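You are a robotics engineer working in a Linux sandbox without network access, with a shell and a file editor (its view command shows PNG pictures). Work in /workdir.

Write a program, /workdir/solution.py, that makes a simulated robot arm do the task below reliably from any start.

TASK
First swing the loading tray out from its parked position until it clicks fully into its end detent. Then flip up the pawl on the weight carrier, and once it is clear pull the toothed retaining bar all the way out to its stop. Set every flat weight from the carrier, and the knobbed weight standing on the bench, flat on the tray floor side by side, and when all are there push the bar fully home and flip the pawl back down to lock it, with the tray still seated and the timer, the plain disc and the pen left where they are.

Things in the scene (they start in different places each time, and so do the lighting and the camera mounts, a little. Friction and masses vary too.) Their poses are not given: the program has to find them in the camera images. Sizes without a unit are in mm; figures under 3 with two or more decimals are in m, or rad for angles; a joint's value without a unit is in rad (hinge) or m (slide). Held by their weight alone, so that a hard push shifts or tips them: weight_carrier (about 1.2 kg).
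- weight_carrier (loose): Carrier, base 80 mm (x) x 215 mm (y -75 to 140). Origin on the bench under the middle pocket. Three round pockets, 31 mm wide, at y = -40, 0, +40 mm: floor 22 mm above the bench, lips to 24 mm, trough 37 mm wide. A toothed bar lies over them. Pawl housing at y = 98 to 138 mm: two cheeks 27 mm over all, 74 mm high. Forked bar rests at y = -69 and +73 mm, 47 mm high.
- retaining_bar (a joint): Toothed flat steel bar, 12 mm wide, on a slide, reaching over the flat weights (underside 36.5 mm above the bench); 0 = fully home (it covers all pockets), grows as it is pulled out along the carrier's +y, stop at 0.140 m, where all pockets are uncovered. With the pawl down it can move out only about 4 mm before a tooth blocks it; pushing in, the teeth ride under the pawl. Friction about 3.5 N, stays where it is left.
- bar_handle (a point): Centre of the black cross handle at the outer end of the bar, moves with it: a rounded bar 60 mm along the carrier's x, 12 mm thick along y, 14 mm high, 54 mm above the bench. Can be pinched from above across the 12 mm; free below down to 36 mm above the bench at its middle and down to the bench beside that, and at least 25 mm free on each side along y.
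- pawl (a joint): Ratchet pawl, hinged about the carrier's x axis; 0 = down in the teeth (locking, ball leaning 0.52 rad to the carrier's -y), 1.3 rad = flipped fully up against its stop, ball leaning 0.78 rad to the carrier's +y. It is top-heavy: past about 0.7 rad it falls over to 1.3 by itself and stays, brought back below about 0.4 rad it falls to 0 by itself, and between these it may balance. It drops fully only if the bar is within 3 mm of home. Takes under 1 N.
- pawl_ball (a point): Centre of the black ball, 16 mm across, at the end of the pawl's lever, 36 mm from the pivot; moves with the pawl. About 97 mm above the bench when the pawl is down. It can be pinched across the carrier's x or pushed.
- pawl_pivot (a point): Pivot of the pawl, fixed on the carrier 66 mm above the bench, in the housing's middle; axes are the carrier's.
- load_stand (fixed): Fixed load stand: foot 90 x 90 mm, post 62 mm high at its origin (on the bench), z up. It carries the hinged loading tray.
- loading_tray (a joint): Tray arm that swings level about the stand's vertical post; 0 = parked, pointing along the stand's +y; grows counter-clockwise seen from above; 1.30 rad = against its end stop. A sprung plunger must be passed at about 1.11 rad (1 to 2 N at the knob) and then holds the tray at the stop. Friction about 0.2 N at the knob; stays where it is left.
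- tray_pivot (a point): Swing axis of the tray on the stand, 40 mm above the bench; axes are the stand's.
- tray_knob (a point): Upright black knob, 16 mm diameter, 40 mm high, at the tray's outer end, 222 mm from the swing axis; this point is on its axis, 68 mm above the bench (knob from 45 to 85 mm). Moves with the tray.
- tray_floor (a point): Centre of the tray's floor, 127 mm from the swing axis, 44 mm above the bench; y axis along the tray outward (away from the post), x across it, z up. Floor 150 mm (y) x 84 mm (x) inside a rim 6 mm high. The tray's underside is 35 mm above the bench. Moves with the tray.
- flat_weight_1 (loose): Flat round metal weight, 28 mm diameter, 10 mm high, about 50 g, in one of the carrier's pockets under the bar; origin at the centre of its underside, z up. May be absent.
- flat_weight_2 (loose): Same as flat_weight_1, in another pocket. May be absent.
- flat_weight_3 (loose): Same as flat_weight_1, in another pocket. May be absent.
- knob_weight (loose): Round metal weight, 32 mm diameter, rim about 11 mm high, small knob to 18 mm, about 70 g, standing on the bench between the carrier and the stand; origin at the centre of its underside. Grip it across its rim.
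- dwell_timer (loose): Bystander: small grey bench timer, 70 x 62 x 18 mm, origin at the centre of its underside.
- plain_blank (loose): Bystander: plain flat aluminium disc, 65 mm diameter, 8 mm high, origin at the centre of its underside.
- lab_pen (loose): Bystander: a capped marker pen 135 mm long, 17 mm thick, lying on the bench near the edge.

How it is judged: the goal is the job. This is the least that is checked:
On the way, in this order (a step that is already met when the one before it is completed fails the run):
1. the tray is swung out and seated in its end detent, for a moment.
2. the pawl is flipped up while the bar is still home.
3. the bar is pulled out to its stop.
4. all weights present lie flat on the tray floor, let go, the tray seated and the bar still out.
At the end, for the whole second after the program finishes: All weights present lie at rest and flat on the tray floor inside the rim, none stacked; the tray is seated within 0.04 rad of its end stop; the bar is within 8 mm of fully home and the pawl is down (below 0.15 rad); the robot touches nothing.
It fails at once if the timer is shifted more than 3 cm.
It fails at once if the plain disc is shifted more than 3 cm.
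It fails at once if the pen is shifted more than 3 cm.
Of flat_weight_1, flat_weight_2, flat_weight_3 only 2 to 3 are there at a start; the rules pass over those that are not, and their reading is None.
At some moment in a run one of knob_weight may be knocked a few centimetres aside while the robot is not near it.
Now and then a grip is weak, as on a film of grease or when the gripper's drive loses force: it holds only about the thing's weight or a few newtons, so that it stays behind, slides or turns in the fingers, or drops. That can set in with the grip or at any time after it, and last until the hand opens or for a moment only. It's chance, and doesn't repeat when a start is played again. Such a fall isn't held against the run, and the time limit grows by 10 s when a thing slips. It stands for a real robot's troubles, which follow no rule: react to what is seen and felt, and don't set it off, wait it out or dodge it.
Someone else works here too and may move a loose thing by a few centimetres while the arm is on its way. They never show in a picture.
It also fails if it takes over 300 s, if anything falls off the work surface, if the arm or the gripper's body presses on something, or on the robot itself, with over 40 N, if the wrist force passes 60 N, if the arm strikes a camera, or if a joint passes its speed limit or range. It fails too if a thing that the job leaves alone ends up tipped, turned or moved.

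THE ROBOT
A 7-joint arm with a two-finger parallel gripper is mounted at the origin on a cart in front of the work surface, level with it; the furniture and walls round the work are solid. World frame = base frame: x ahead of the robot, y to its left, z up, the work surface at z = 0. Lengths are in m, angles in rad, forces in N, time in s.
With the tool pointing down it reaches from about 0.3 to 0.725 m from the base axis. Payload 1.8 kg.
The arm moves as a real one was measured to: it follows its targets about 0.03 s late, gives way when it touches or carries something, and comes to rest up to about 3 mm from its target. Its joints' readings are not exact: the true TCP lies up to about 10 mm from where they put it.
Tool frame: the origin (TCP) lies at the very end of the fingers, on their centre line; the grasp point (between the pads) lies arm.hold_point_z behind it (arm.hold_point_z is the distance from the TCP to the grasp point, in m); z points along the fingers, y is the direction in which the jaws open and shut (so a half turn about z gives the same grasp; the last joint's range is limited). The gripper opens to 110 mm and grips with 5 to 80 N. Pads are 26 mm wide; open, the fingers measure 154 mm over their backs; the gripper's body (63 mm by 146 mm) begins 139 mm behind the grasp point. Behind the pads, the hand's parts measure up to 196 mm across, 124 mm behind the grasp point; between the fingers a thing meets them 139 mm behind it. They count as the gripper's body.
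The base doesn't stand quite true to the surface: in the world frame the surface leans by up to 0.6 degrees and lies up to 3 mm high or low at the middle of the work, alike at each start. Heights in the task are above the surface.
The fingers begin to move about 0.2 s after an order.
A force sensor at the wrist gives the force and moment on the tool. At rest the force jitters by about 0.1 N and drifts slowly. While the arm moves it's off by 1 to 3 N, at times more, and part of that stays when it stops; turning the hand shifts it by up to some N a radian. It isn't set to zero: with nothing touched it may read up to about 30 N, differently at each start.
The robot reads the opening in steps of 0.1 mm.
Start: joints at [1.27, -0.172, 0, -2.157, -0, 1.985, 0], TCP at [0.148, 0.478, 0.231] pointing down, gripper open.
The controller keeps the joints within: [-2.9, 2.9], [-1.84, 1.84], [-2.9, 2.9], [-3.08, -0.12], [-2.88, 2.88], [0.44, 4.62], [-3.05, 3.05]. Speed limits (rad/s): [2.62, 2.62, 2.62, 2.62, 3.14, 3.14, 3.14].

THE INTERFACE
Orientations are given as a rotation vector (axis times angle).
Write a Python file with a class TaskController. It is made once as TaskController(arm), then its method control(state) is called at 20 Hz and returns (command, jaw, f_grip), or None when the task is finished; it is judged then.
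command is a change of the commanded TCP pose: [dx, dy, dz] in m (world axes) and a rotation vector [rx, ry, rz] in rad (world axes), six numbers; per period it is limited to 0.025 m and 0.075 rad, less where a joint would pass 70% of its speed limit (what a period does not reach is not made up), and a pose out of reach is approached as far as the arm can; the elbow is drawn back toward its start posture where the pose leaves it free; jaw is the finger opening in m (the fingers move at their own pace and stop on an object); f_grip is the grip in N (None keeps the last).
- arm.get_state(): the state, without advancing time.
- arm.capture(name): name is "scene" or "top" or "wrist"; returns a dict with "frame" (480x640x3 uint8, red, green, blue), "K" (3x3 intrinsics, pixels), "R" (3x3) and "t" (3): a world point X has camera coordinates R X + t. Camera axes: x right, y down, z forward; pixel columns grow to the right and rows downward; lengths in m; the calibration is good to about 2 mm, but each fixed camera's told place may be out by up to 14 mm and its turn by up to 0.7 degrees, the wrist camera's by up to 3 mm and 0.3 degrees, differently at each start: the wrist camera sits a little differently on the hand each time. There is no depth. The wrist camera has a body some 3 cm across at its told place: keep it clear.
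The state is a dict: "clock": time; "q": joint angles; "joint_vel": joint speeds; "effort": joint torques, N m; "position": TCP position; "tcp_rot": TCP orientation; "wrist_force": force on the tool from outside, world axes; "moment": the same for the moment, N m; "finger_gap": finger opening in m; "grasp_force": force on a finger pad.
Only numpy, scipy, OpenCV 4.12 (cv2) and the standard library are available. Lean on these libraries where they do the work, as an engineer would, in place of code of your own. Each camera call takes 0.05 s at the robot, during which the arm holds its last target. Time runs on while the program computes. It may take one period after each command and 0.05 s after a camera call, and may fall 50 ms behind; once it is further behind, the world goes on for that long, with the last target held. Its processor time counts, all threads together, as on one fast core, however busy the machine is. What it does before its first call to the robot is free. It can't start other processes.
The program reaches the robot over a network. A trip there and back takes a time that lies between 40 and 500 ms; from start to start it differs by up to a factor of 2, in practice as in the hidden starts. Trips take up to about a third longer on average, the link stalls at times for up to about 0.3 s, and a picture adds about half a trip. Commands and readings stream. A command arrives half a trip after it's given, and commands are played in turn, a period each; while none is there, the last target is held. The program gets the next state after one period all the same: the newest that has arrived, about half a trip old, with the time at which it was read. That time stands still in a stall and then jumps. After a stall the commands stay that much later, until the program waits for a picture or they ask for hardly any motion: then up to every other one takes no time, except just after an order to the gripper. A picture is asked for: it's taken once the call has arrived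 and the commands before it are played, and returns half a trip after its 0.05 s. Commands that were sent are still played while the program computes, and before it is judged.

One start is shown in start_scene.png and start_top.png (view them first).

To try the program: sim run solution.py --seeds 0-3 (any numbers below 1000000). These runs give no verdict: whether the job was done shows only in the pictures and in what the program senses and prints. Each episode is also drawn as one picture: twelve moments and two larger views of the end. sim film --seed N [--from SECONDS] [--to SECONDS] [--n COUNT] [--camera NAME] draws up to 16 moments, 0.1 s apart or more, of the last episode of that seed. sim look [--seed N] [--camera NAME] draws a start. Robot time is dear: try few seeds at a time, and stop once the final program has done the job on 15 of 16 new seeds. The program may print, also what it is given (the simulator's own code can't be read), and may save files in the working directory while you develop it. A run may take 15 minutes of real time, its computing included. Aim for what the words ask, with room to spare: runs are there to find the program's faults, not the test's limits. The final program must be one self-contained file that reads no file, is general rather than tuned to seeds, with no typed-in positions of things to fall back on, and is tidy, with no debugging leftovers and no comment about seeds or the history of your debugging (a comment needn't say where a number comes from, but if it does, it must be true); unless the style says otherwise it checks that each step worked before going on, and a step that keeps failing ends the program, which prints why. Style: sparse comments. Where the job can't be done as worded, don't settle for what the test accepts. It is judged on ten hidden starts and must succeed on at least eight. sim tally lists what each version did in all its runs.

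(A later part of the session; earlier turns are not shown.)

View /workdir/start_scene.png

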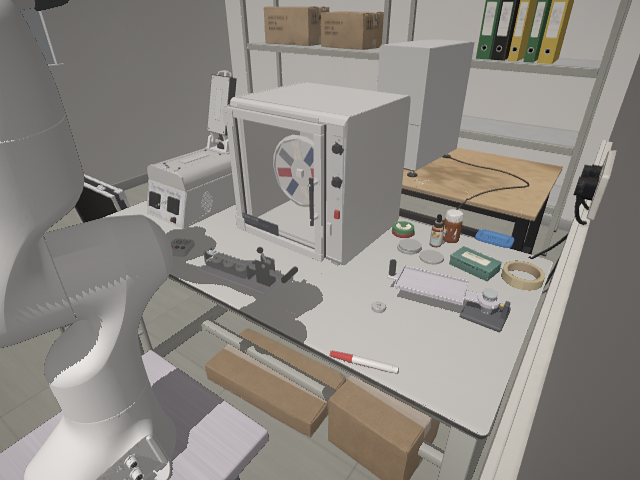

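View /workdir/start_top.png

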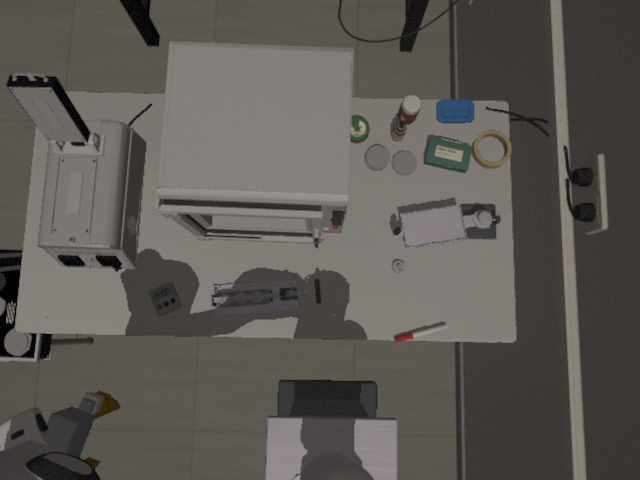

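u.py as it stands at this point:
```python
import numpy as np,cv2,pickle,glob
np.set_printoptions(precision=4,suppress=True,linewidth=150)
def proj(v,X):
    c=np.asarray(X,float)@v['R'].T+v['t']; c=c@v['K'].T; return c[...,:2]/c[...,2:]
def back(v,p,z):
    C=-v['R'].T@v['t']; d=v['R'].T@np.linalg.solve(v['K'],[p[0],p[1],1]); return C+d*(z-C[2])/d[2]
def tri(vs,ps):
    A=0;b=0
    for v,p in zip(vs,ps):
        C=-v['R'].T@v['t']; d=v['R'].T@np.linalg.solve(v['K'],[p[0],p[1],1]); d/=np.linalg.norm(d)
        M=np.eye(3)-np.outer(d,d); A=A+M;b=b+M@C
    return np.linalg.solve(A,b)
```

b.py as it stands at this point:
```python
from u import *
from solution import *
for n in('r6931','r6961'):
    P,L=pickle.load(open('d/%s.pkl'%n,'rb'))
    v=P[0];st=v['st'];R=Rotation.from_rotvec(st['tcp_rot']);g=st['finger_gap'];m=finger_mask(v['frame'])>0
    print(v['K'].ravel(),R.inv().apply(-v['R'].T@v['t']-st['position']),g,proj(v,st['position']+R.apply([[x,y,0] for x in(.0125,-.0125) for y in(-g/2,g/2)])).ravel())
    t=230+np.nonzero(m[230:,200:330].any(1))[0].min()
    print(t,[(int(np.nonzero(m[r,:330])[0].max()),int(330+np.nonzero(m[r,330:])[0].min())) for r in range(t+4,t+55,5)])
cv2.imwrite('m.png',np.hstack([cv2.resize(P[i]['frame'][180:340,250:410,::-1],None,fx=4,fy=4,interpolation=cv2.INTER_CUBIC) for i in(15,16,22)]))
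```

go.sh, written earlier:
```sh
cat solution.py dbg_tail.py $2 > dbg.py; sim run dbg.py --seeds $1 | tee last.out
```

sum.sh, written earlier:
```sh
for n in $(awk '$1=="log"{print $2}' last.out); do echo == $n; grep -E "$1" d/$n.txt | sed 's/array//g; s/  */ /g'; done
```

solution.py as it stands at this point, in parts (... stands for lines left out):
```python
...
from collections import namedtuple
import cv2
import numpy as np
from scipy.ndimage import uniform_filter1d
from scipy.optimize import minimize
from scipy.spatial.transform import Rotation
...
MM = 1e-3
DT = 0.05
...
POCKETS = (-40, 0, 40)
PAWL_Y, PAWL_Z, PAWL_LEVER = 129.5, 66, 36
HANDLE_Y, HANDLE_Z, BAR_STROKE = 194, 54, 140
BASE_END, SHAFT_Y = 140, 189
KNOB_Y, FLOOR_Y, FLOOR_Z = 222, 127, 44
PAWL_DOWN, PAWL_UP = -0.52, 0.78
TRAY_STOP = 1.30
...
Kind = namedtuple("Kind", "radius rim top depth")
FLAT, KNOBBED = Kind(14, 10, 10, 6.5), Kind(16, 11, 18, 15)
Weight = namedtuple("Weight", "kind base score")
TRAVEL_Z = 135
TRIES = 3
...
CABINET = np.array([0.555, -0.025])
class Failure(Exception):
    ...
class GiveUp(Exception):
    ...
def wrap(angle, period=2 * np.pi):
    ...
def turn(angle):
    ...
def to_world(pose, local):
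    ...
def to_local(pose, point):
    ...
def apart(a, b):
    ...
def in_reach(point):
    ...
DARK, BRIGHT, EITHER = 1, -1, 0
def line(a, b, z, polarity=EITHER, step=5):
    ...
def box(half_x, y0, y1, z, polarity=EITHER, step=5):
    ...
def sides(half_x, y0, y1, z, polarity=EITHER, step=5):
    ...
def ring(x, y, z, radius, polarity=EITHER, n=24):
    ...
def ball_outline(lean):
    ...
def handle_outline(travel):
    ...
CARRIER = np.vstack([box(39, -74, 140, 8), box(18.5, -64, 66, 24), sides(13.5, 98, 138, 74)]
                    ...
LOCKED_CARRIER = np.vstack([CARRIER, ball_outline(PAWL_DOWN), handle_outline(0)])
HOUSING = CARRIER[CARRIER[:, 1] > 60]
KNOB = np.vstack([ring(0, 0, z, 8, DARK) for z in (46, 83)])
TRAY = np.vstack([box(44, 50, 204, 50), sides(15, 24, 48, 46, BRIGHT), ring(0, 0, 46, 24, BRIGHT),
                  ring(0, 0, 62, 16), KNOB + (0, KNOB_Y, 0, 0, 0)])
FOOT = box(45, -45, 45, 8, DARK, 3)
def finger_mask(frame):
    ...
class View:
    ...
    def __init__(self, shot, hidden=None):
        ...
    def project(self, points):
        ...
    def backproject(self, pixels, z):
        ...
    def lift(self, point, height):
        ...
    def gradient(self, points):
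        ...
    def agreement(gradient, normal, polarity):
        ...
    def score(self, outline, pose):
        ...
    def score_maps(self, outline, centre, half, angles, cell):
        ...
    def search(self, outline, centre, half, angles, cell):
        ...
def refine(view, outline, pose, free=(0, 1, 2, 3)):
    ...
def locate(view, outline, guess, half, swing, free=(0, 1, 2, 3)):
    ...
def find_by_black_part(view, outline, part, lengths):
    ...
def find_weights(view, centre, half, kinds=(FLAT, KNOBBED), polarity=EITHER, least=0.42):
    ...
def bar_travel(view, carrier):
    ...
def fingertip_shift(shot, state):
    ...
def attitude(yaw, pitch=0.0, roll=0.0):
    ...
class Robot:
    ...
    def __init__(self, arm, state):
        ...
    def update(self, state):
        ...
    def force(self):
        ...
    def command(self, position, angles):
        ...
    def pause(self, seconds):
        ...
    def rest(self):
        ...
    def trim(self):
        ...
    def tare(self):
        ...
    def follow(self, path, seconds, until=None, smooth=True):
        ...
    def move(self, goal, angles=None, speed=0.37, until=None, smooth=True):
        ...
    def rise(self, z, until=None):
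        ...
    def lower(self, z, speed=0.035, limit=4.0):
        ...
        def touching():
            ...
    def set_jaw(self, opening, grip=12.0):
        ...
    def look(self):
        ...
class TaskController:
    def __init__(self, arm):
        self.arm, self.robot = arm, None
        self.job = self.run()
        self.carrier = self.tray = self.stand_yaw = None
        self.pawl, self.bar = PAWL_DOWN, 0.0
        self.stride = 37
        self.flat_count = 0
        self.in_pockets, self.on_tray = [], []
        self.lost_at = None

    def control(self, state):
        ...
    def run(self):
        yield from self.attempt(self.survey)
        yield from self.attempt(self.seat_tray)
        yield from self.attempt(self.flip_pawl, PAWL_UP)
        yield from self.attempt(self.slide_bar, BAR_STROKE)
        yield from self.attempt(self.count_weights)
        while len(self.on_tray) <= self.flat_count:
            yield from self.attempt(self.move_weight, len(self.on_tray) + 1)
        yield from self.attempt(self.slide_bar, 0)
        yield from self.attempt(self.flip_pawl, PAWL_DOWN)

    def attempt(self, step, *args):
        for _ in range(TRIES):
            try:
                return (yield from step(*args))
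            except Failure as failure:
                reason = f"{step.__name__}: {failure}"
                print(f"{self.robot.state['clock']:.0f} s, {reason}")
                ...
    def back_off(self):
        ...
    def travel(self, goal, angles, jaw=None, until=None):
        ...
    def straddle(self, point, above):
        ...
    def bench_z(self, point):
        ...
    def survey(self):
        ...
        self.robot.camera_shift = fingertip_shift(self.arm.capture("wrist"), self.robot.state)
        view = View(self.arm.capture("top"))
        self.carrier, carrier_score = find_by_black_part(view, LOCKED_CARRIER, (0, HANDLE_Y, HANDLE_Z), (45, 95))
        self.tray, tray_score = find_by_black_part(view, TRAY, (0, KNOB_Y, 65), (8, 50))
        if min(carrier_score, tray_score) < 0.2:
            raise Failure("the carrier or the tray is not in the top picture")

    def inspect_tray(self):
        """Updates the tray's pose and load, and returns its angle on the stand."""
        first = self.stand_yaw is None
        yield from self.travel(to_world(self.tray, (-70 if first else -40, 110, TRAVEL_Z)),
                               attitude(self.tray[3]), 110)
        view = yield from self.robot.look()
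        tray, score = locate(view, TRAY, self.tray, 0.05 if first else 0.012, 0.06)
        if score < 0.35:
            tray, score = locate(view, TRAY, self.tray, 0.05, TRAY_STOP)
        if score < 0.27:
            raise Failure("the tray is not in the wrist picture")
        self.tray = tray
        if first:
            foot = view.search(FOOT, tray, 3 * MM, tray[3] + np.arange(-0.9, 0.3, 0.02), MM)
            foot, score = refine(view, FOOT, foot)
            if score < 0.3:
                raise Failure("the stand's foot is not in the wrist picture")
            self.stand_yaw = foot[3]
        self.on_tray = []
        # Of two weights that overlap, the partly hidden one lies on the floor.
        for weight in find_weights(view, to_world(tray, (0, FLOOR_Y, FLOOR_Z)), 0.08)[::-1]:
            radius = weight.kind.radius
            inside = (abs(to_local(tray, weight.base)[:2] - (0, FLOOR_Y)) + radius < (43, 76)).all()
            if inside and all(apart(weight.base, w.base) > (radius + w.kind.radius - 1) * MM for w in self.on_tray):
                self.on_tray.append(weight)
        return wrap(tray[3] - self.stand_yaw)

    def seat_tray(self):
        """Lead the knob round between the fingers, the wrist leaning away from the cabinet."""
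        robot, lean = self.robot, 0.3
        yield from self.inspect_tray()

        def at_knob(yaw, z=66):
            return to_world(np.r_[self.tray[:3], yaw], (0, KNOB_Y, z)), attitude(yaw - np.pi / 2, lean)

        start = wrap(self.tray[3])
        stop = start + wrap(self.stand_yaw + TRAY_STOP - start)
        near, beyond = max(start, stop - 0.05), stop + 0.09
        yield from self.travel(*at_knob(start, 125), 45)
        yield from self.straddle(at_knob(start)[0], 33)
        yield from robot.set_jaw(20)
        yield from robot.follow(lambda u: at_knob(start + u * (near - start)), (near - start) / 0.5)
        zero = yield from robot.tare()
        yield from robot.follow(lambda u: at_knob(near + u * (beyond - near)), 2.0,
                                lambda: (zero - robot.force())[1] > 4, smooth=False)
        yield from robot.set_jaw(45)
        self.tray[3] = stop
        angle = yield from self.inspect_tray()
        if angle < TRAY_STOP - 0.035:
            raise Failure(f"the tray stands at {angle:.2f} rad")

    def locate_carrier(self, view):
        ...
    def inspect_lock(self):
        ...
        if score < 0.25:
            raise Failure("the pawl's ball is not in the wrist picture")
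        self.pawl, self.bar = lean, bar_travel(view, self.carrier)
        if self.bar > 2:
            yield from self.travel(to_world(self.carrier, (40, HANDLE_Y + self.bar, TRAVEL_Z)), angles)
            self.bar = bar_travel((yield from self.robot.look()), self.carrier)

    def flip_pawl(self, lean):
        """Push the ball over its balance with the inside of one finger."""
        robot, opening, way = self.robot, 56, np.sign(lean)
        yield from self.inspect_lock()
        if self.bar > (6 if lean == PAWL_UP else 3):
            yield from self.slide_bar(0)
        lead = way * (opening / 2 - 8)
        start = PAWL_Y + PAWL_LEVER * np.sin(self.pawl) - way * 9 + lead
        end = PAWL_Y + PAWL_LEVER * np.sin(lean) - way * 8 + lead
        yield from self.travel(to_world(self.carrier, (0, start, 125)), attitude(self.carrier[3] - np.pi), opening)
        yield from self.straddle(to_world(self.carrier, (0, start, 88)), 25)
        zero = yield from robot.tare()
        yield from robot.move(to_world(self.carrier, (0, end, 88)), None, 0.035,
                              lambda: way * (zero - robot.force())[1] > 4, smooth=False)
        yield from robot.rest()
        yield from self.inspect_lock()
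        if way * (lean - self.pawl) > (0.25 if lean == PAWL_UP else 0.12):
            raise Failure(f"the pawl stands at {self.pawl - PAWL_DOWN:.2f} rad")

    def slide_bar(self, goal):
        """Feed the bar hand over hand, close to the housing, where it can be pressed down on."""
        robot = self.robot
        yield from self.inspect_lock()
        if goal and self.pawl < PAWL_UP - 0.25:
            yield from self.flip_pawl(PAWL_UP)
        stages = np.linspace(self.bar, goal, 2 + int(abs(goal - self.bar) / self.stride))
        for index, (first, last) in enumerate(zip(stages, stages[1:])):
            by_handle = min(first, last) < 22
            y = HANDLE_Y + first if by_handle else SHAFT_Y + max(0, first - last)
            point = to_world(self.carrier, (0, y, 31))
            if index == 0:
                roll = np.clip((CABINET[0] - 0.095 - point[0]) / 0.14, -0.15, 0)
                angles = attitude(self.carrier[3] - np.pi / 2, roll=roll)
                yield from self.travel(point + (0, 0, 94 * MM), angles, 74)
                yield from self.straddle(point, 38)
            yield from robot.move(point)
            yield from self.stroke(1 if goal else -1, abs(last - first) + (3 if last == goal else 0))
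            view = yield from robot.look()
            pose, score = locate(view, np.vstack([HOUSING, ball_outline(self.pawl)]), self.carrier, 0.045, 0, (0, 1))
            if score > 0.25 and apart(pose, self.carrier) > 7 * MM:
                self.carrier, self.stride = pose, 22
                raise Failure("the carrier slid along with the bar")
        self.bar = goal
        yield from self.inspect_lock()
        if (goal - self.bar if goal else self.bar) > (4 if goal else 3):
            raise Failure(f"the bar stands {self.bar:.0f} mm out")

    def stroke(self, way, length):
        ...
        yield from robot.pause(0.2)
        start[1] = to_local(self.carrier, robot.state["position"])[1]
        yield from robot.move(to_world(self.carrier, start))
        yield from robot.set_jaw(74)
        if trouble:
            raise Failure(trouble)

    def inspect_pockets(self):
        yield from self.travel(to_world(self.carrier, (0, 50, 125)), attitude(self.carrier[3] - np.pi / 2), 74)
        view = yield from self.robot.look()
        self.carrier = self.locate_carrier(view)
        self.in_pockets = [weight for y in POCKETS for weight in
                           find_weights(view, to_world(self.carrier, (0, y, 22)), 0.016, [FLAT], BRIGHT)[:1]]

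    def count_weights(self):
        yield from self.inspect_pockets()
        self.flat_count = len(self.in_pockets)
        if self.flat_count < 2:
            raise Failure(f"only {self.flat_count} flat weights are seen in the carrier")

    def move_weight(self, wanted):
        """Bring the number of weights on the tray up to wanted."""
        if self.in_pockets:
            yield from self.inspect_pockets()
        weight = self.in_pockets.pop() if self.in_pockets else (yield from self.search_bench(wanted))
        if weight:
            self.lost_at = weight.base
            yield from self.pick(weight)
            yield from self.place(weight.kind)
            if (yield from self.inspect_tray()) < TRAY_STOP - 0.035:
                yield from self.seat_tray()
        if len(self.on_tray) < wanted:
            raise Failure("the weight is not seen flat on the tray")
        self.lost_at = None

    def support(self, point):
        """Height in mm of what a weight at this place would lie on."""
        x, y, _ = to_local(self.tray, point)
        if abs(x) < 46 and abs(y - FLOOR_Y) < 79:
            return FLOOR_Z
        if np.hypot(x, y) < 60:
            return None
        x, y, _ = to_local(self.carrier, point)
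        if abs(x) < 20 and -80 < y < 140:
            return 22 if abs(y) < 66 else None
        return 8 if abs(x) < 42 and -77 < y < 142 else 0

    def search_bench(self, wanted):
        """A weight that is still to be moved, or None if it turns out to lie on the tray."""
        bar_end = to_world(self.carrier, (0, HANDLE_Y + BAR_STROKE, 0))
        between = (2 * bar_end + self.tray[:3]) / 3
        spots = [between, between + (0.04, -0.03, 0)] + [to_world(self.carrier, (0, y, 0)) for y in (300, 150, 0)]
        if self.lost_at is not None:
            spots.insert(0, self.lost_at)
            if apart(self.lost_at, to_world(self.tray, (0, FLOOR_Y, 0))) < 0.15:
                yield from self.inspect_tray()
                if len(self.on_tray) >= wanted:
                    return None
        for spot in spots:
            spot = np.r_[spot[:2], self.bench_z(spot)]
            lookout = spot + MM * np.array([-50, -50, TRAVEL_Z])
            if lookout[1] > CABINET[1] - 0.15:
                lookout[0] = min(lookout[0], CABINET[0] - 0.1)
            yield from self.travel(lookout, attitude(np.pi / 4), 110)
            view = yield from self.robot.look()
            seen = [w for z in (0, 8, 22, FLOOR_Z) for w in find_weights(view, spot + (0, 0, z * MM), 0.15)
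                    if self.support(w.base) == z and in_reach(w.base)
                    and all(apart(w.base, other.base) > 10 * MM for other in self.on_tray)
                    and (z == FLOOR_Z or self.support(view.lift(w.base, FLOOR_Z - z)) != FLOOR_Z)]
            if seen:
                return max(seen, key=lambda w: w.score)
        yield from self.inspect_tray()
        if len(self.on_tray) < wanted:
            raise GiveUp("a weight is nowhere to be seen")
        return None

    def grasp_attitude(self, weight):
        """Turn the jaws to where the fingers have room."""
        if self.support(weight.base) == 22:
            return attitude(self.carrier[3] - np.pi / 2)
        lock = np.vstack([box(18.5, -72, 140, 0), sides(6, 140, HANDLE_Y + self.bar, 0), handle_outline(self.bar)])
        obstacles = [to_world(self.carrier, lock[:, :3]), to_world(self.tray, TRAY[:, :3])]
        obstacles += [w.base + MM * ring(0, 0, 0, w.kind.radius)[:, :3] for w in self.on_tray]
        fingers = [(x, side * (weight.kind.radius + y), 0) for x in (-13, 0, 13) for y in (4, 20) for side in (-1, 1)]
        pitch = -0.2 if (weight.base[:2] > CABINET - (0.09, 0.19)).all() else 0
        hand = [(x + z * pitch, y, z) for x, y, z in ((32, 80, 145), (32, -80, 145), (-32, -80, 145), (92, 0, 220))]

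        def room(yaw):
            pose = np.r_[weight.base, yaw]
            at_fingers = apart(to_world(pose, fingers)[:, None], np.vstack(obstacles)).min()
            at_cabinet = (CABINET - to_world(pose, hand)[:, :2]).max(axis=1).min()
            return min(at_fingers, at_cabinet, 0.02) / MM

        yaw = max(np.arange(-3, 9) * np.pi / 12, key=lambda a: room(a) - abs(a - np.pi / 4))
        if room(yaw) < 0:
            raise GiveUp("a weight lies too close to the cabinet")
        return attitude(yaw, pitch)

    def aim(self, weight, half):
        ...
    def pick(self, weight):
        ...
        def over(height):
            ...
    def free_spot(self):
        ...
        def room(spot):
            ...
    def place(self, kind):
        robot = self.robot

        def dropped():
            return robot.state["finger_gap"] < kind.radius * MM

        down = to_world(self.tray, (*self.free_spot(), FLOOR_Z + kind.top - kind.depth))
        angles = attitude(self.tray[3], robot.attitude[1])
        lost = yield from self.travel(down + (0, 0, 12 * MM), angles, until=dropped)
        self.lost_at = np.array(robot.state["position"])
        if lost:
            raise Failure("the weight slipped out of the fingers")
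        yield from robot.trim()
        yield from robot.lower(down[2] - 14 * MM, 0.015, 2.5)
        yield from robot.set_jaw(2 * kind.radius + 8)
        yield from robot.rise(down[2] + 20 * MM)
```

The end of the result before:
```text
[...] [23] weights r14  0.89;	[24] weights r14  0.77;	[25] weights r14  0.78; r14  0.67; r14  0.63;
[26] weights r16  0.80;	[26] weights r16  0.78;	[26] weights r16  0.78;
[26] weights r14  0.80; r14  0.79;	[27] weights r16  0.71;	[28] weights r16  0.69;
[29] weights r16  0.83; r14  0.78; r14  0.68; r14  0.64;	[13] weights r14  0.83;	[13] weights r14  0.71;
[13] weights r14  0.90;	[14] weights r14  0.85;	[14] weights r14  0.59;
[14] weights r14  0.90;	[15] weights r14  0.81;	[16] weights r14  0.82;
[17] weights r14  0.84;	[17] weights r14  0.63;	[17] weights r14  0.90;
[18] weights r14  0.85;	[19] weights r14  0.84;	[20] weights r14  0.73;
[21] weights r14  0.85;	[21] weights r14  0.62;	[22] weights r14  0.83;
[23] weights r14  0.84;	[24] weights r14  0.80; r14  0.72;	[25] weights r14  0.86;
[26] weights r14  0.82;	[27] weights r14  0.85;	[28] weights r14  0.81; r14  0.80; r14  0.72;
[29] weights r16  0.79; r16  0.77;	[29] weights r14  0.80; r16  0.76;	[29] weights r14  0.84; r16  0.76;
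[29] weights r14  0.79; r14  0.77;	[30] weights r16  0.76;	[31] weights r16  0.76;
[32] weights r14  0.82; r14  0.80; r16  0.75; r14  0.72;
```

```bash
cd /workdir; cat > b.py <<'E'
from u import *
from solution import *
def V(v): return View(dict(v,t=v['t']+v['shift']),cv2.dilate(finger_mask(v['frame']),np.ones((7,7)))>0)
A=[]
for n,ids in(('r6959',(21,22)),('r6972',(17,29)),('r6962',(14,29))):
    P,L=pickle.load(open('d/%s.pkl'%n,'rb'))
    A.append(np.vstack([cv2.resize(P[i]['frame'][40:340,150:470,::-1],None,fx=2,fy=2,interpolation=cv2.INTER_CUBIC) for i in ids]))
    for i,v in enumerate(P):
        for c,h,r in v['calls']:
            if h>.05: print(n,i,h,c[2].round(3),[round(float(w.score),2) for w in find_weights(V(v),c,h,least=.25)])
            elif h==.016 and not r: print(n,i,'empty',[round(float(w.score),2) for w in find_weights(V(v),c,h,[FLAT],BRIGHT,least=.15)])
cv2.imwrite('m.png',np.hstack(A))
E
python3 b.py
```

View /workdir/m.png

```text
r6959 2 0.08 0.049 [0.27]
r6959 3 0.08 0.049 [0.3, 0.3, 0.29, 0.28, 0.25]
r6959 13 empty [0.29, 0.28]
r6959 14 empty [0.3, 0.26]
r6959 17 0.08 0.048 [0.77, 0.37, 0.29]
r6959 18 empty [0.28]
r6959 18 empty [0.16]
r6959 21 0.08 0.048 [0.76, 0.46, 0.36, 0.3, 0.27]
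r6959 22 0.15 0.004 [0.76, 0.59, 0.31, 0.31, 0.29, 0.28, 0.27, 0.26]
r6959 22 0.15 0.012 [0.73, 0.61, 0.31, 0.31, 0.29, 0.29, 0.28, 0.27, 0.26]
r6959 22 0.15 0.026 [0.75, 0.57, 0.32, 0.28, 0.28, 0.28, 0.27, 0.27, 0.25]
r6959 22 0.15 0.048 [0.76, 0.59, 0.31, 0.31, 0.29, 0.28, 0.28, 0.27, 0.26]
r6959 25 0.08 0.048 [0.76, 0.75, 0.46, 0.33, 0.28, 0.28, 0.25, 0.25]
r6972 2 0.08 0.046 [0.55, 0.31, 0.29]
r6972 3 0.08 0.046 [0.38, 0.36, 0.32, 0.27, 0.27, 0.26]
r6972 17 0.08 0.046 [0.63, 0.39, 0.35, 0.32, 0.28, 0.26]
r6972 18 empty [0.25, 0.17]
r6972 21 0.08 0.046 [0.77, 0.63, 0.39, 0.37, 0.32, 0.28, 0.26, 0.26]
r6972 22 empty [0.24]
r6972 22 empty [0.22]
r6972 25 0.08 0.046 [0.78, 0.67, 0.63, 0.38, 0.36, 0.31, 0.29, 0.26, 0.26]
r6972 26 0.15 0.002 [0.8, 0.38, 0.32, 0.28, 0.27, 0.25, 0.25, 0.25]
r6972 26 0.15 0.01 [0.78, 0.39, 0.31, 0.29, 0.27]
r6972 26 0.15 0.024 [0.78, 0.76, 0.4, 0.3, 0.29, 0.28, 0.27, 0.25]
r6972 26 0.15 0.046 [0.8, 0.79, 0.34, 0.32, 0.3, 0.27, 0.27, 0.27, 0.26, 0.26, 0.25]
r6972 29 0.08 0.046 [0.83, 0.78, 0.68, 0.64, 0.38, 0.33, 0.31, 0.27, 0.26, 0.26, 0.25]
r6962 2 0.08 0.049 [0.29]
r6962 3 0.08 0.049 [0.37, 0.33, 0.26]
r6962 20 0.08 0.049 [0.73, 0.39, 0.31, 0.25]
r6962 21 empty [0.21]
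r6962 24 0.08 0.048 [0.8, 0.72, 0.37, 0.33]
r6962 25 empty []
r6962 25 empty [0.22]
r6962 28 0.08 0.049 [0.81, 0.8, 0.72, 0.36, 0.3, 0.3, 0.26]
r6962 29 0.15 0.005 [0.79, 0.77, 0.33, 0.31, 0.27]
r6962 29 0.15 0.013 [0.8, 0.76, 0.31, 0.28, 0.28, 0.25]
r6962 29 0.15 0.027 [0.84, 0.76, 0.28, 0.28, 0.26, 0.26, 0.26]
r6962 29 0.15 0.049 [0.79, 0.77, 0.31, 0.29, 0.28, 0.26, 0.26, 0.26]
r6962 32 0.08 0.049 [0.82, 0.8, 0.75, 0.72, 0.37, 0.33, 0.32, 0.27, 0.26, 0.25]
```

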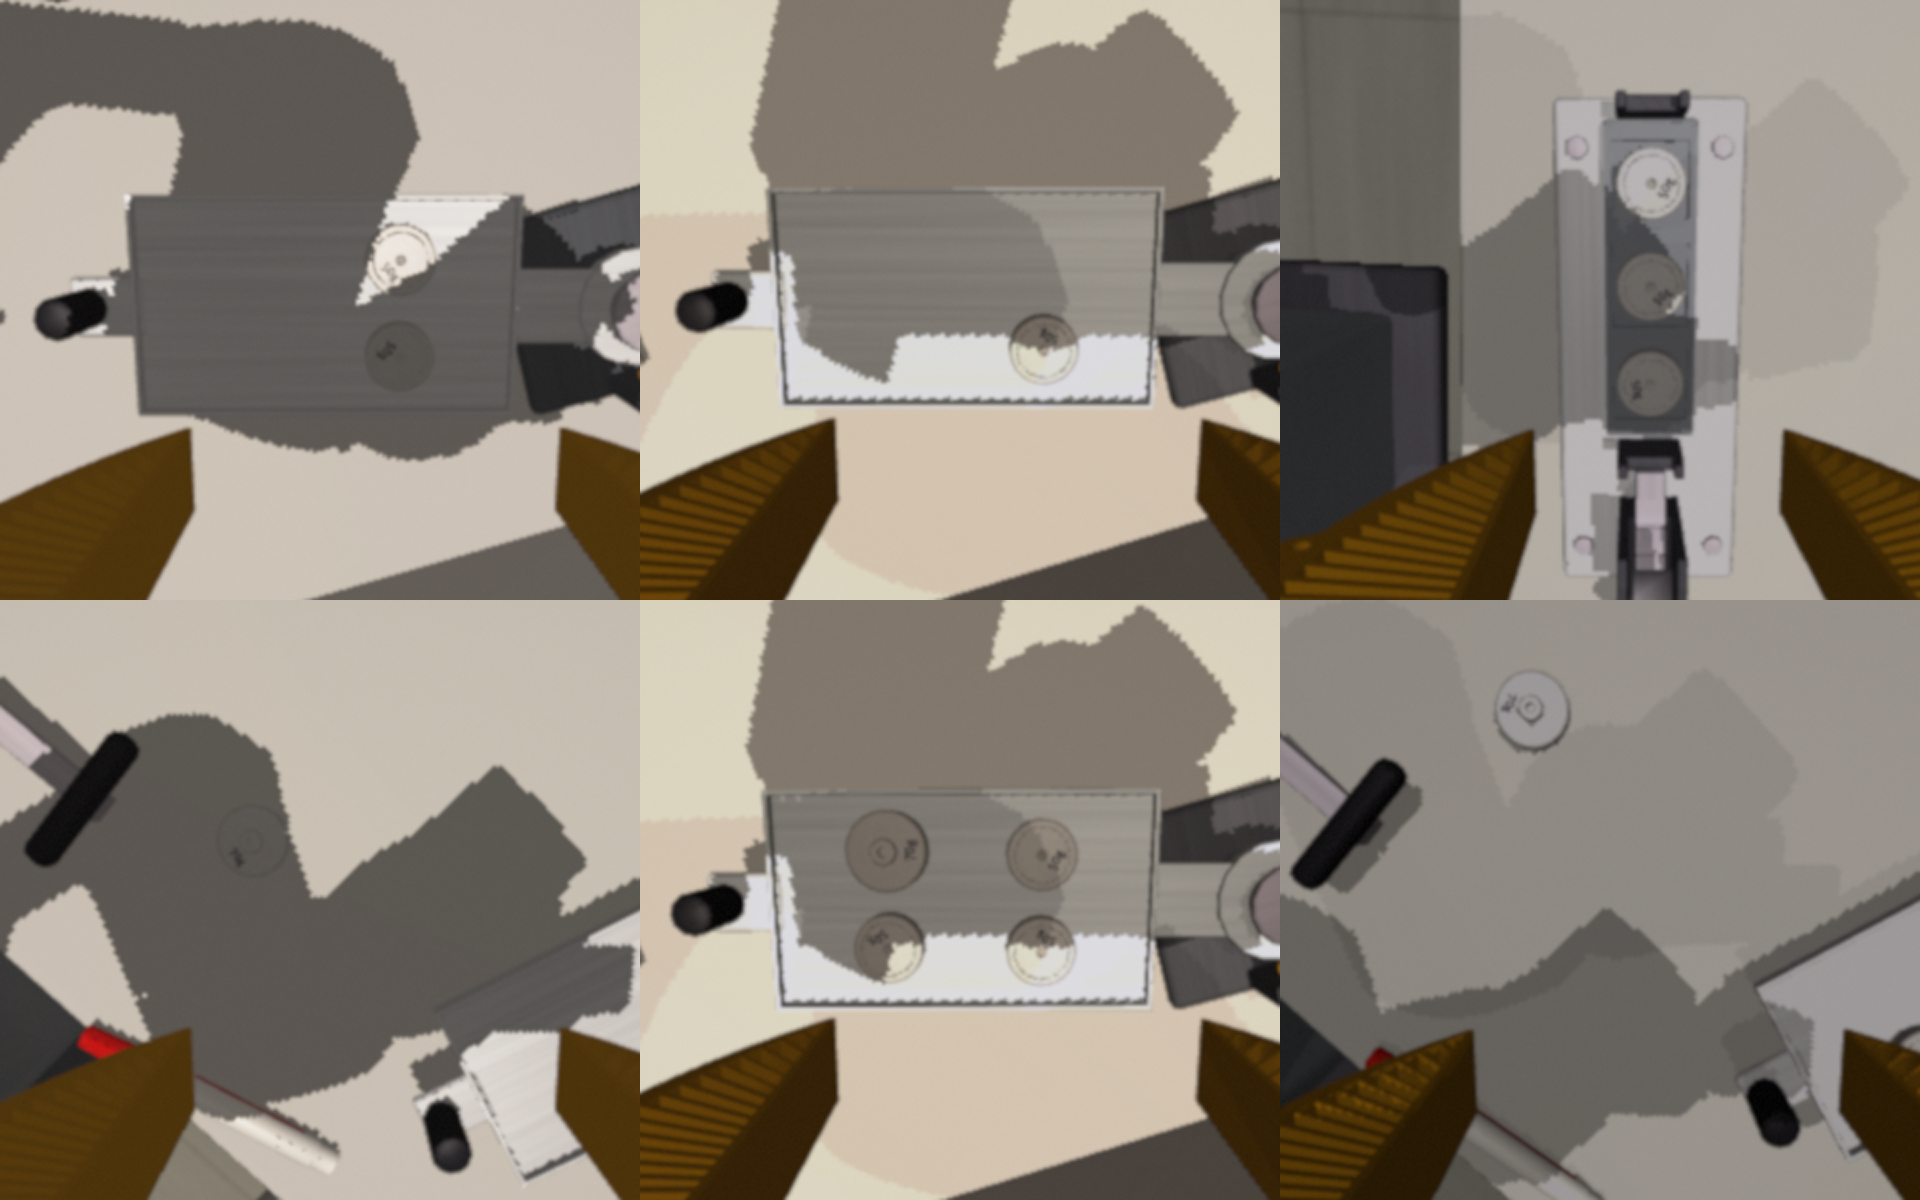

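```bash
cd /workdir; python3 - <<'E'
s=open('solution.py').read()
def R(a,b):
    global s
    assert a in s,a
    s=s.replace(a,b)
a=s.index("    def flip_pawl(");b=s.index("    def slide_bar(")
s=s[:a]+'''    def flip_pawl(self, lean):
        """Push the ball along its arc, past its balance, with the inside of one finger."""
        robot, opening, way = self.robot, 80, np.sign(lean)
        yield from self.inspect_lock()
        if self.bar > (6 if lean == PAWL_UP else 2.5):
            yield from self.slide_bar(0)
        first, last = self.pawl, lean - way * 0.3
        angles = attitude(self.carrier[3] - np.pi)

        def at_ball(angle, clearance=0):
            y = PAWL_Y + PAWL_LEVER * np.sin(angle) + way * (opening / 2 - 8 - clearance)
            return to_world(self.carrier, (0, y, PAWL_Z + PAWL_LEVER * np.cos(angle) - 6))

        if way * (last - first) > 0:
            yield from self.travel(at_ball(first, 8) + (0, 0, 38 * MM), angles, opening)
            yield from self.straddle(at_ball(first, 8), 24)
            zero = yield from robot.tare()
            yield from robot.move(at_ball(first), None, 0.03)
            yield from robot.follow(lambda u: (at_ball(first + u * (last - first)), angles), 1.5,
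                                    lambda: way * (zero - robot.force())[1] > 4, smooth=False)
            yield from robot.rest()
            yield from self.inspect_lock()
        if way * (lean - self.pawl) > (0.2 if lean == PAWL_UP else 0.1):
            raise Failure(f"the pawl stands at {self.pawl - PAWL_DOWN:.2f} rad")

'''+s[b:]
R('''        stages = np.linspace(self.bar, goal,''','''        stages = np.linspace(np.clip(self.bar, 0, BAR_STROKE), goal,''')
R("(3 if last == goal else 0))\n","(2.5 if last == goal else 0))\n            if last == goal:\n                break\n")
R("self.carrier) > 7 * MM","self.carrier) > 9 * MM")
R('''        self.bar = goal
''','')
R("> (4 if goal else 3):","> 2.5:")
R("TRIES = 3","TRIES = 4")
R('''        while len(self.on_tray) <= self.flat_count:
            yield from self.attempt(self.move_weight, len(self.on_tray) + 1)
''','''        yield from self.load_tray()
''')
R('''self.flip_pawl, PAWL_DOWN)
''','''self.flip_pawl, PAWL_DOWN)
        if self.robot.state["clock"] < TIME_LIMIT - 25:
            yield from self.attempt(self.check_load, self.flat_count + 1)
            yield from self.load_tray()

    def load_tray(self):
        while len(self.on_tray) <= self.flat_count:
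            yield from self.attempt(self.move_weight, len(self.on_tray) + 1)
''')
R("TRIES = 4\n","TRIES = 4\nTIME_LIMIT = 300\n")
R("def inspect_tray(self):","def inspect_tray(self, lookout=(-40, 110, TRAVEL_Z)):")
R('''to_world(self.tray, (-70 if first else -40, 110, TRAVEL_Z)),
                               attitude''','''to_world(self.tray, lookout), attitude''')
R('''0.3
        yield from self.inspect_tray()''','''0.3
        yield from self.inspect_tray((-70 if self.stand_yaw is None else -40, 110, TRAVEL_Z))''')
a=s.index("        self.on_tray = []\n        # Of two");b=s.index("    def seat_tray(")
s=s[:a]+'''        self.on_tray = self.weights_on_tray(view)
        return wrap(tray[3] - self.stand_yaw)

    def weights_on_tray(self, view):
        """Those inside the rim and not on top of another; a known one needs less evidence."""
        seen = find_weights(view, to_world(self.tray, (0, FLOOR_Y, FLOOR_Z)), 0.08, least=0.3)
        known = [w for w in seen if any(apart(w.base, old.base) < 3 * MM for old in self.on_tray)]
        flat = []
        for weight in known + [w for w in seen if w.score > 0.45]:
            radius = weight.kind.radius
            inside = (abs(to_local(self.tray, weight.base)[:2] - (0, FLOOR_Y)) + radius < (43, 76)).all()
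            if inside and all(apart(weight.base, w.base) > (radius + w.kind.radius - 1.5) * MM for w in flat):
                flat.append(weight)
        return flat

    def check_load(self, wanted):
        """True if that many weights lie on the seated tray. Another lookout moves the shadows."""
        for lookout in ((-40, 110, TRAVEL_Z), (-25, 165, TRAVEL_Z), (-35, 80, TRAVEL_Z + 35)):
            if (yield from self.inspect_tray(lookout)) < TRAY_STOP - 0.035:
                yield from self.seat_tray()
            if len(self.on_tray) >= wanted:
                return True
        return False

'''+s[b:]
R("def inspect_pockets(self):","def inspect_pockets(self, lookout=50):");R("(0, 50, 125)","(0, lookout, 125)")
a=s.index("\n    def count_weights(");b=s.index("    def support(")
s=s[:a]+'''        self.flat_count = max(self.flat_count, len(self.in_pockets) + self.flats_moved())

    def flats_moved(self):
        return sum(weight.kind == FLAT for weight in self.on_tray)

    def count_weights(self):
        yield from self.inspect_pockets(100)
        if self.flat_count < 2:
            yield from self.inspect_pockets()
        if self.flat_count < 2:
            raise Failure(f"only {self.flat_count} flat weights are seen in the carrier")

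    def move_weight(self, wanted):
        """Bring the number of weights on the tray up to wanted."""
        if self.in_pockets:
            yield from self.inspect_pockets()
        weight = self.in_pockets.pop() if self.in_pockets else (yield from self.search_bench(wanted))
        if weight:
            self.leads.append(weight.base)
            yield from self.pick(weight)
            yield from self.place(weight.kind)
            if not (yield from self.check_load(wanted)):
                raise Failure("the weight is not seen flat on the tray")
            self.leads.pop()

'''+s[b:]
R("self.lost_at = None","self.leads = []  # where weights that went astray were last known to be")
R("self.lost_at = np.array","self.leads[-1] = np.array")
a=s.index("    def search_bench(");b=s.index("    def grasp_attitude(")
s=s[:a]+'''    def search_bench(self, wanted):
        """A weight that is still to be moved, or None if it turns out to lie on the tray."""
        between = (2 * to_world(self.carrier, (0, HANDLE_Y + BAR_STROKE, 0)) + self.tray[:3]) / 3
        floor = to_world(self.tray, (0, FLOOR_Y, 0))
        sweep = [between, between + (0.06, 0, 0), floor] + [to_world(self.carrier, (0, y, 0)) for y in (300, 120, -60)]
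        for spot in self.leads[::-1] + sweep:
            del self.leads[-1:]
            if apart(spot, floor) < 0.09 and (yield from self.check_load(wanted)):
                return None
            seen = yield from self.loose_weights(np.r_[spot[:2], self.bench_z(spot)])
            if seen:
                return max(seen, key=lambda w: w.score)
        raise GiveUp("a weight is nowhere to be seen")

    def loose_weights(self, spot):
        lookout = spot + MM * np.array([-50, -50, TRAVEL_Z])
        if lookout[1] > CABINET[1] - 0.15:
            lookout[0] = min(lookout[0], CABINET[0] - 0.1)
        yield from self.travel(lookout, attitude(np.pi / 4), 110)
        view = yield from self.robot.look()
        kinds = (FLAT, KNOBBED) if self.flats_moved() < self.flat_count else (KNOBBED,)
        return [w for z in (0, 8, 22, FLOOR_Z) for w in find_weights(view, spot + (0, 0, z * MM), 0.15, kinds)
                if self.support(w.base) == z and in_reach(w.base)
                and all(apart(w.base, other.base) > 10 * MM for other in self.on_tray)
                and (z == FLOOR_Z or self.support(view.lift(w.base, FLOOR_Z - z)) != FLOOR_Z)]

'''+s[b:]
R("down + (0, 0, 12 * MM), angles","down + (0, 0, 15 * MM), angles")
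open('solution.py','w').write(s)
E
cat > dbg_x.py <<'E'
_pl=_T.place
def place(s,kind):
    rng=_S.setdefault('rng',np.random.default_rng(int(abs(s.carrier).sum()*1e6)))
    _S['k']=_S.get('k',0)+1; n=rng.integers(8,70) if _S['k']==2 else -99
    for i,c in enumerate(_pl(s,kind)):
        if i==n: s.robot.jaw=.034; print('INJECT drop',s.robot.state['clock'],s.robot.state['position'])
        if i==n+5: s.robot.jaw=0.
        yield c
_T.place=place
E
time sh go.sh 7-10 dbg_x.py; sh sum.sh 'inspect|lower \(0'
```

```text
seed 7: ran (215.16 s, 10.87 s of it while the program computed)
  peaks (forces smoothed over 0.04 s; joint_speed as a share of its limit): {'wrist_N': 18.93, 'joint_speed': 0.52}; upsets: ['knob_weight knocked at 21.5 s']
  printed:
    INJECT drop 104.7167 [0.4318 0.1495 0.1281]
    105 s, move_weight: the weight slipped out of the fingers
    Done: tray seated, 4 weights on it, bar home, pawl down
    log r6998
seed 8: ran (227.4 s, 12.04 s of it while the program computed)
  peaks (forces smoothed over 0.04 s; joint_speed as a share of its limit): {'wrist_N': 17.31, 'joint_speed': 0.55}; upsets: ['knob_weight was moved 16 mm at 5.7 s', 'knob_weight knocked at 26.5 s']
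  printed:
    INJECT drop 103.6667 [ 0.4477 -0.13    0.1288]
    104 s, move_weight: the weight slipped out of the fingers
    159 s, move_weight: the weight slipped out of the fingers
    Done: tray seated, 4 weights on it, bar home, pawl down
    log r7006
seed 9: ran (213.87 s, 11.95 s of it while the program computed)
  peaks (forces smoothed over 0.04 s; joint_speed as a share of its limit): {'wrist_N': 15.49, 'joint_speed': 0.5}; upsets: ['knob_weight was moved 22 mm at 4.8 s', 'knob_weight knocked at 45.5 s']
  printed:
    INJECT drop 100.7833 [0.4399 0.1485 0.1282]
    101 s, move_weight: the weight slipped out of the fingers
    142 s, move_weight: the weight slipped out of the fingers
    208 s, flip_pawl: the pawl stands at 0.15 rad
    209 s, flip_pawl: the pawl stands at 0.15 rad
    210 s, flip_pawl: the pawl stands at 0.15 rad
    212 s, flip_pawl: the pawl stands at 0.15 rad
    Stopped: flip_pawl: the pawl stands at 0.15 rad (4 tries)
    log r6924
seed 10: ran (175.84 s, 7.87 s of it while the program computed)
  peaks (forces smoothed over 0.04 s; joint_speed as a share of its limit): {'wrist_N': 16.06, 'joint_speed': 0.54}; upsets: ['knob_weight knocked at 53.4 s']
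  printed:
    INJECT drop 102.2917 [ 0.4497 -0.1369  0.1264]
    103 s, move_weight: the weight slipped out of the fingers
    Done: tray seated, 3 weights on it, bar home, pawl down
    log r6933
seed 7 drawn, picture: /workdir/pics/film_17_7.png
seed 8 drawn, picture: /workdir/pics/film_17_8.png
seed 9 drawn, picture: /workdir/pics/film_17_9.png
seed 10 drawn, picture: /workdir/pics/film_17_10.png
4 run
== r6998
 8.0 [2] inspect_tray ('0.166', [])
 24.6 [3] inspect_tray ('1.296', [])
 28.8 [4] inspect_lock pawl -0.03 bar -0.6
 36.8 [5] inspect_lock pawl 1.27 bar -0.5
 37.6 [6] inspect_lock pawl 1.27 bar -0.5
 69.8 [11] inspect_lock pawl 1.30 bar 141.6
 78.0 [14] lower (0.0412, ([0.4302, 0.2283, 0.0412]))
 88.1 [15] lower (0.0532, ([ 0.5655, -0.339 , 0.0531]))
 90.9 [16] inspect_tray ('1.297', [[-18.6, 98.3]])
 99.9 [18] lower (0.0418, ([0.4289, 0.2673, 0.0418]))
 113.3 [21] lower (0.0424, ([0.4278, 0.308 , 0.0424]))
 123.0 [22] lower (0.0534, ([ 0.5736, -0.3017, 0.0533]))
 125.8 [23] inspect_tray ('1.296', [[-18.8, 97.9], [18.8, 97.4]])
 133.9 [25] lower (0.0239, ([ 0.4854, -0.1543, 0.0238]))
 142.7 [26] lower (0.052, ([ 0.5069, -0.3269, 0.052 ]))
 145.6 [27] inspect_tray ('1.295', [[-18.7, 98.1], [18.9, 97.6], [-17.2, 157.4]])
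 153.1 [29] lower (0.0163, ([ 0.3953, -0.0125, 0.0163]))
 162.8 [30] lower (0.0533, ([ 0.5151, -0.2904, 0.0532]))
 165.7 [31] inspect_tray ('1.296', [[-18.7, 98.0], [-17.0, 157.0], [19.0, 97.5], [17.8, 156.3]])
 171.6 [33] inspect_lock pawl 1.27 bar 141.4
 200.7 [37] inspect_lock pawl 1.27 bar -0.6
 201.6 [38] inspect_lock pawl 1.27 bar -0.6
 209.3 [39] inspect_lock pawl -0.03 bar -0.9
 213.2 [40] inspect_tray ('1.295', [[-18.7, 98.1], [-17.2, 157.3], [19.0, 97.6], [17.7, 156.8]])
== r7006
 7.6 [2] inspect_tray ('0.176', [])
 23.4 [3] inspect_tray ('1.298', [])
 27.7 [4] inspect_lock pawl -0.03 bar -0.8
 35.7 [5] inspect_lock pawl 1.30 bar -0.2
 36.7 [6] inspect_lock pawl 1.27 bar -0.4
 67.8 [11] inspect_lock pawl 1.27 bar 141.4
 76.2 [14] lower (0.0413, ([0.4227, 0.2362, 0.0413]))
 86.4 [15] lower (0.0496, ([ 0.5924, -0.3488, 0.0495]))
 89.0 [16] inspect_tray ('1.299', [[-19.4, 97.3]])
 97.7 [18] lower (0.0415, ([0.4187, 0.2751, 0.0414]))
 113.9 [21] lower (0.0421, ([0.4155, 0.3155, 0.0419]))
 123.7 [22] lower (0.0531, ([ 0.6027, -0.3118, 0.053 ]))
 126.5 [23] inspect_tray ('1.299', [[-19.3, 97.3], [18.7, 97.4]])
 127.6 [24] inspect_tray ('1.297', [[18.5, 97.4], [-19.6, 97.3]])
 129.2 [25] inspect_tray ('1.300', [[19.2, 97.3], [-18.4, 97.5]])
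 130.9 [26] inspect_tray ('1.300', [[18.6, 96.6], [-19.3, 96.5]])
 138.1 [28] lower (0.0155, ([ 0.53 , -0.2392, 0.0154]))
 145.3 [29] lower (0.0526, ([ 0.5353, -0.3313, 0.0526]))
 148.1 [30] inspect_tray ('1.300', [[18.6, 97.2], [-19.4, 97.2], [-18.2, 156.7]])
 155.1 [32] lower (0.024, ([ 0.5668, -0.1142, 0.0236]))
 167.4 [35] lower (0.0241, ([ 0.5701, -0.1076, 0.0238]))
 175.5 [36] lower (0.0518, ([ 0.5451, -0.296 , 0.0517]))
 178.4 [37] inspect_tray ('1.299', [[18.6, 97.3], [-18.2, 156.8], [-19.2, 97.2], [20.1, 157.1]])
 184.3 [39] inspect_lock pawl 1.27 bar 141.4
 212.9 [43] inspect_lock pawl 1.27 bar -0.5
 213.9 [44] inspect_lock pawl 1.27 bar -0.5
 221.7 [45] inspect_lock pawl -0.05 bar -0.5
 225.4 [46] inspect_tray ('1.300', [[18.6, 97.3], [20.1, 156.8], [-18.2, 156.7], [-19.2, 97.4]])
== r6924
 6.4 [2] inspect_tray ('0.026', [])
 22.2 [3] inspect_tray ('1.293', [])
 26.1 [4] inspect_lock pawl -0.05 bar -0.5
 34.0 [5] inspect_lock pawl 1.30 bar 0.0
 34.9 [6] inspect_lock pawl 1.27 bar -0.2
 66.4 [11] inspect_lock pawl 1.30 bar 141.5
 74.7 [14] lower (0.041, ([0.4448, 0.2052, 0.041 ]))
 84.5 [15] lower (0.0532, ([ 0.5866, -0.3363, 0.0531]))
 87.3 [16] inspect_tray ('1.295', [[-18.2, 95.7]])
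 96.1 [18] lower (0.0415, ([0.4405, 0.244 , 0.0415]))
 109.4 [21] lower (0.0247, ([ 0.5056, -0.1997, 0.0245]))
 117.2 [22] lower (0.0537, ([ 0.5949, -0.2996, 0.0536]))
 120.0 [23] inspect_tray ('1.296', [[-18.4, 95.5], [19.5, 93.8]])
 125.1 [26] inspect_tray ('1.296', [[19.6, 93.8], [-17.9, 95.8]])
 126.7 [27] inspect_tray ('1.298', [[19.6, 93.3], [-18.6, 95.6]])
 128.4 [28] inspect_tray ('1.295', [[19.2, 93.7], [-18.2, 96.0]])
 138.2 [31] lower (0.0167, ([ 0.4361, -0.0019, 0.0166]))
 150.7 [34] lower (0.0163, ([ 0.4376, -0.0037, 0.0162]))
 160.8 [35] lower (0.0526, ([ 0.5281, -0.3248, 0.0524]))
 163.7 [36] inspect_tray ('1.295', [[19.5, 93.8], [-18.2, 95.6], [-16.5, 155.1]])
 169.9 [38] inspect_lock pawl 1.27 bar 141.1
 198.9 [42] inspect_lock pawl 1.30 bar 1.8
 200.1 [43] inspect_lock pawl 1.30 bar 1.4
 207.9 [44] inspect_lock pawl 0.15 bar 1.4
 209.2 [45] inspect_lock pawl 0.15 bar 1.4
 210.4 [46] inspect_lock pawl 0.15 bar 1.2
 211.7 [47] inspect_lock pawl 0.15 bar 1.2
== r6933
 6.4 [2] inspect_tray ('0.061', [])
 21.8 [3] inspect_tray ('1.280', [])
 26.1 [4] inspect_lock pawl -0.03 bar -1.0
 34.1 [5] inspect_lock pawl 1.27 bar -0.8
 35.0 [6] inspect_lock pawl 1.27 bar -0.8
 66.5 [11] inspect_lock pawl 1.27 bar 141.5
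 74.6 [14] lower (0.0409, ([0.4409, 0.1972, 0.0409]))
 84.3 [15] lower (0.0532, ([ 0.5756, -0.3661, 0.0531]))
 87.0 [16] inspect_tray ('1.281', [[-19.5, 97.5]])
 95.8 [18] lower (0.0419, ([0.4389, 0.2764, 0.0419]))
 106.0 [20] inspect_tray ('1.280', [[-19.7, 97.6], [24.6, 123.3]])
 113.7 [22] lower (0.0251, ([ 0.5708, -0.066 , 0.0248]))
 122.4 [23] lower (0.052, ([ 0.5176, -0.3535, 0.052 ]))
 125.2 [24] inspect_tray ('1.278', [[24.7, 123.2], [-19.6, 97.4], [-17.5, 156.2]])
 131.5 [26] inspect_lock pawl 1.30 bar 141.8
 160.9 [30] inspect_lock pawl 1.27 bar -0.9
 161.8 [31] inspect_lock pawl 1.27 bar -0.9
 169.6 [32] inspect_lock pawl -0.03 bar -0.8
 173.9 [33] inspect_tray ('1.279', [[24.7, 123.4], [-17.6, 156.6], [-19.5, 97.5]])

real	4m22.981s
user	0m0.034s
sys	0m0.016s
```

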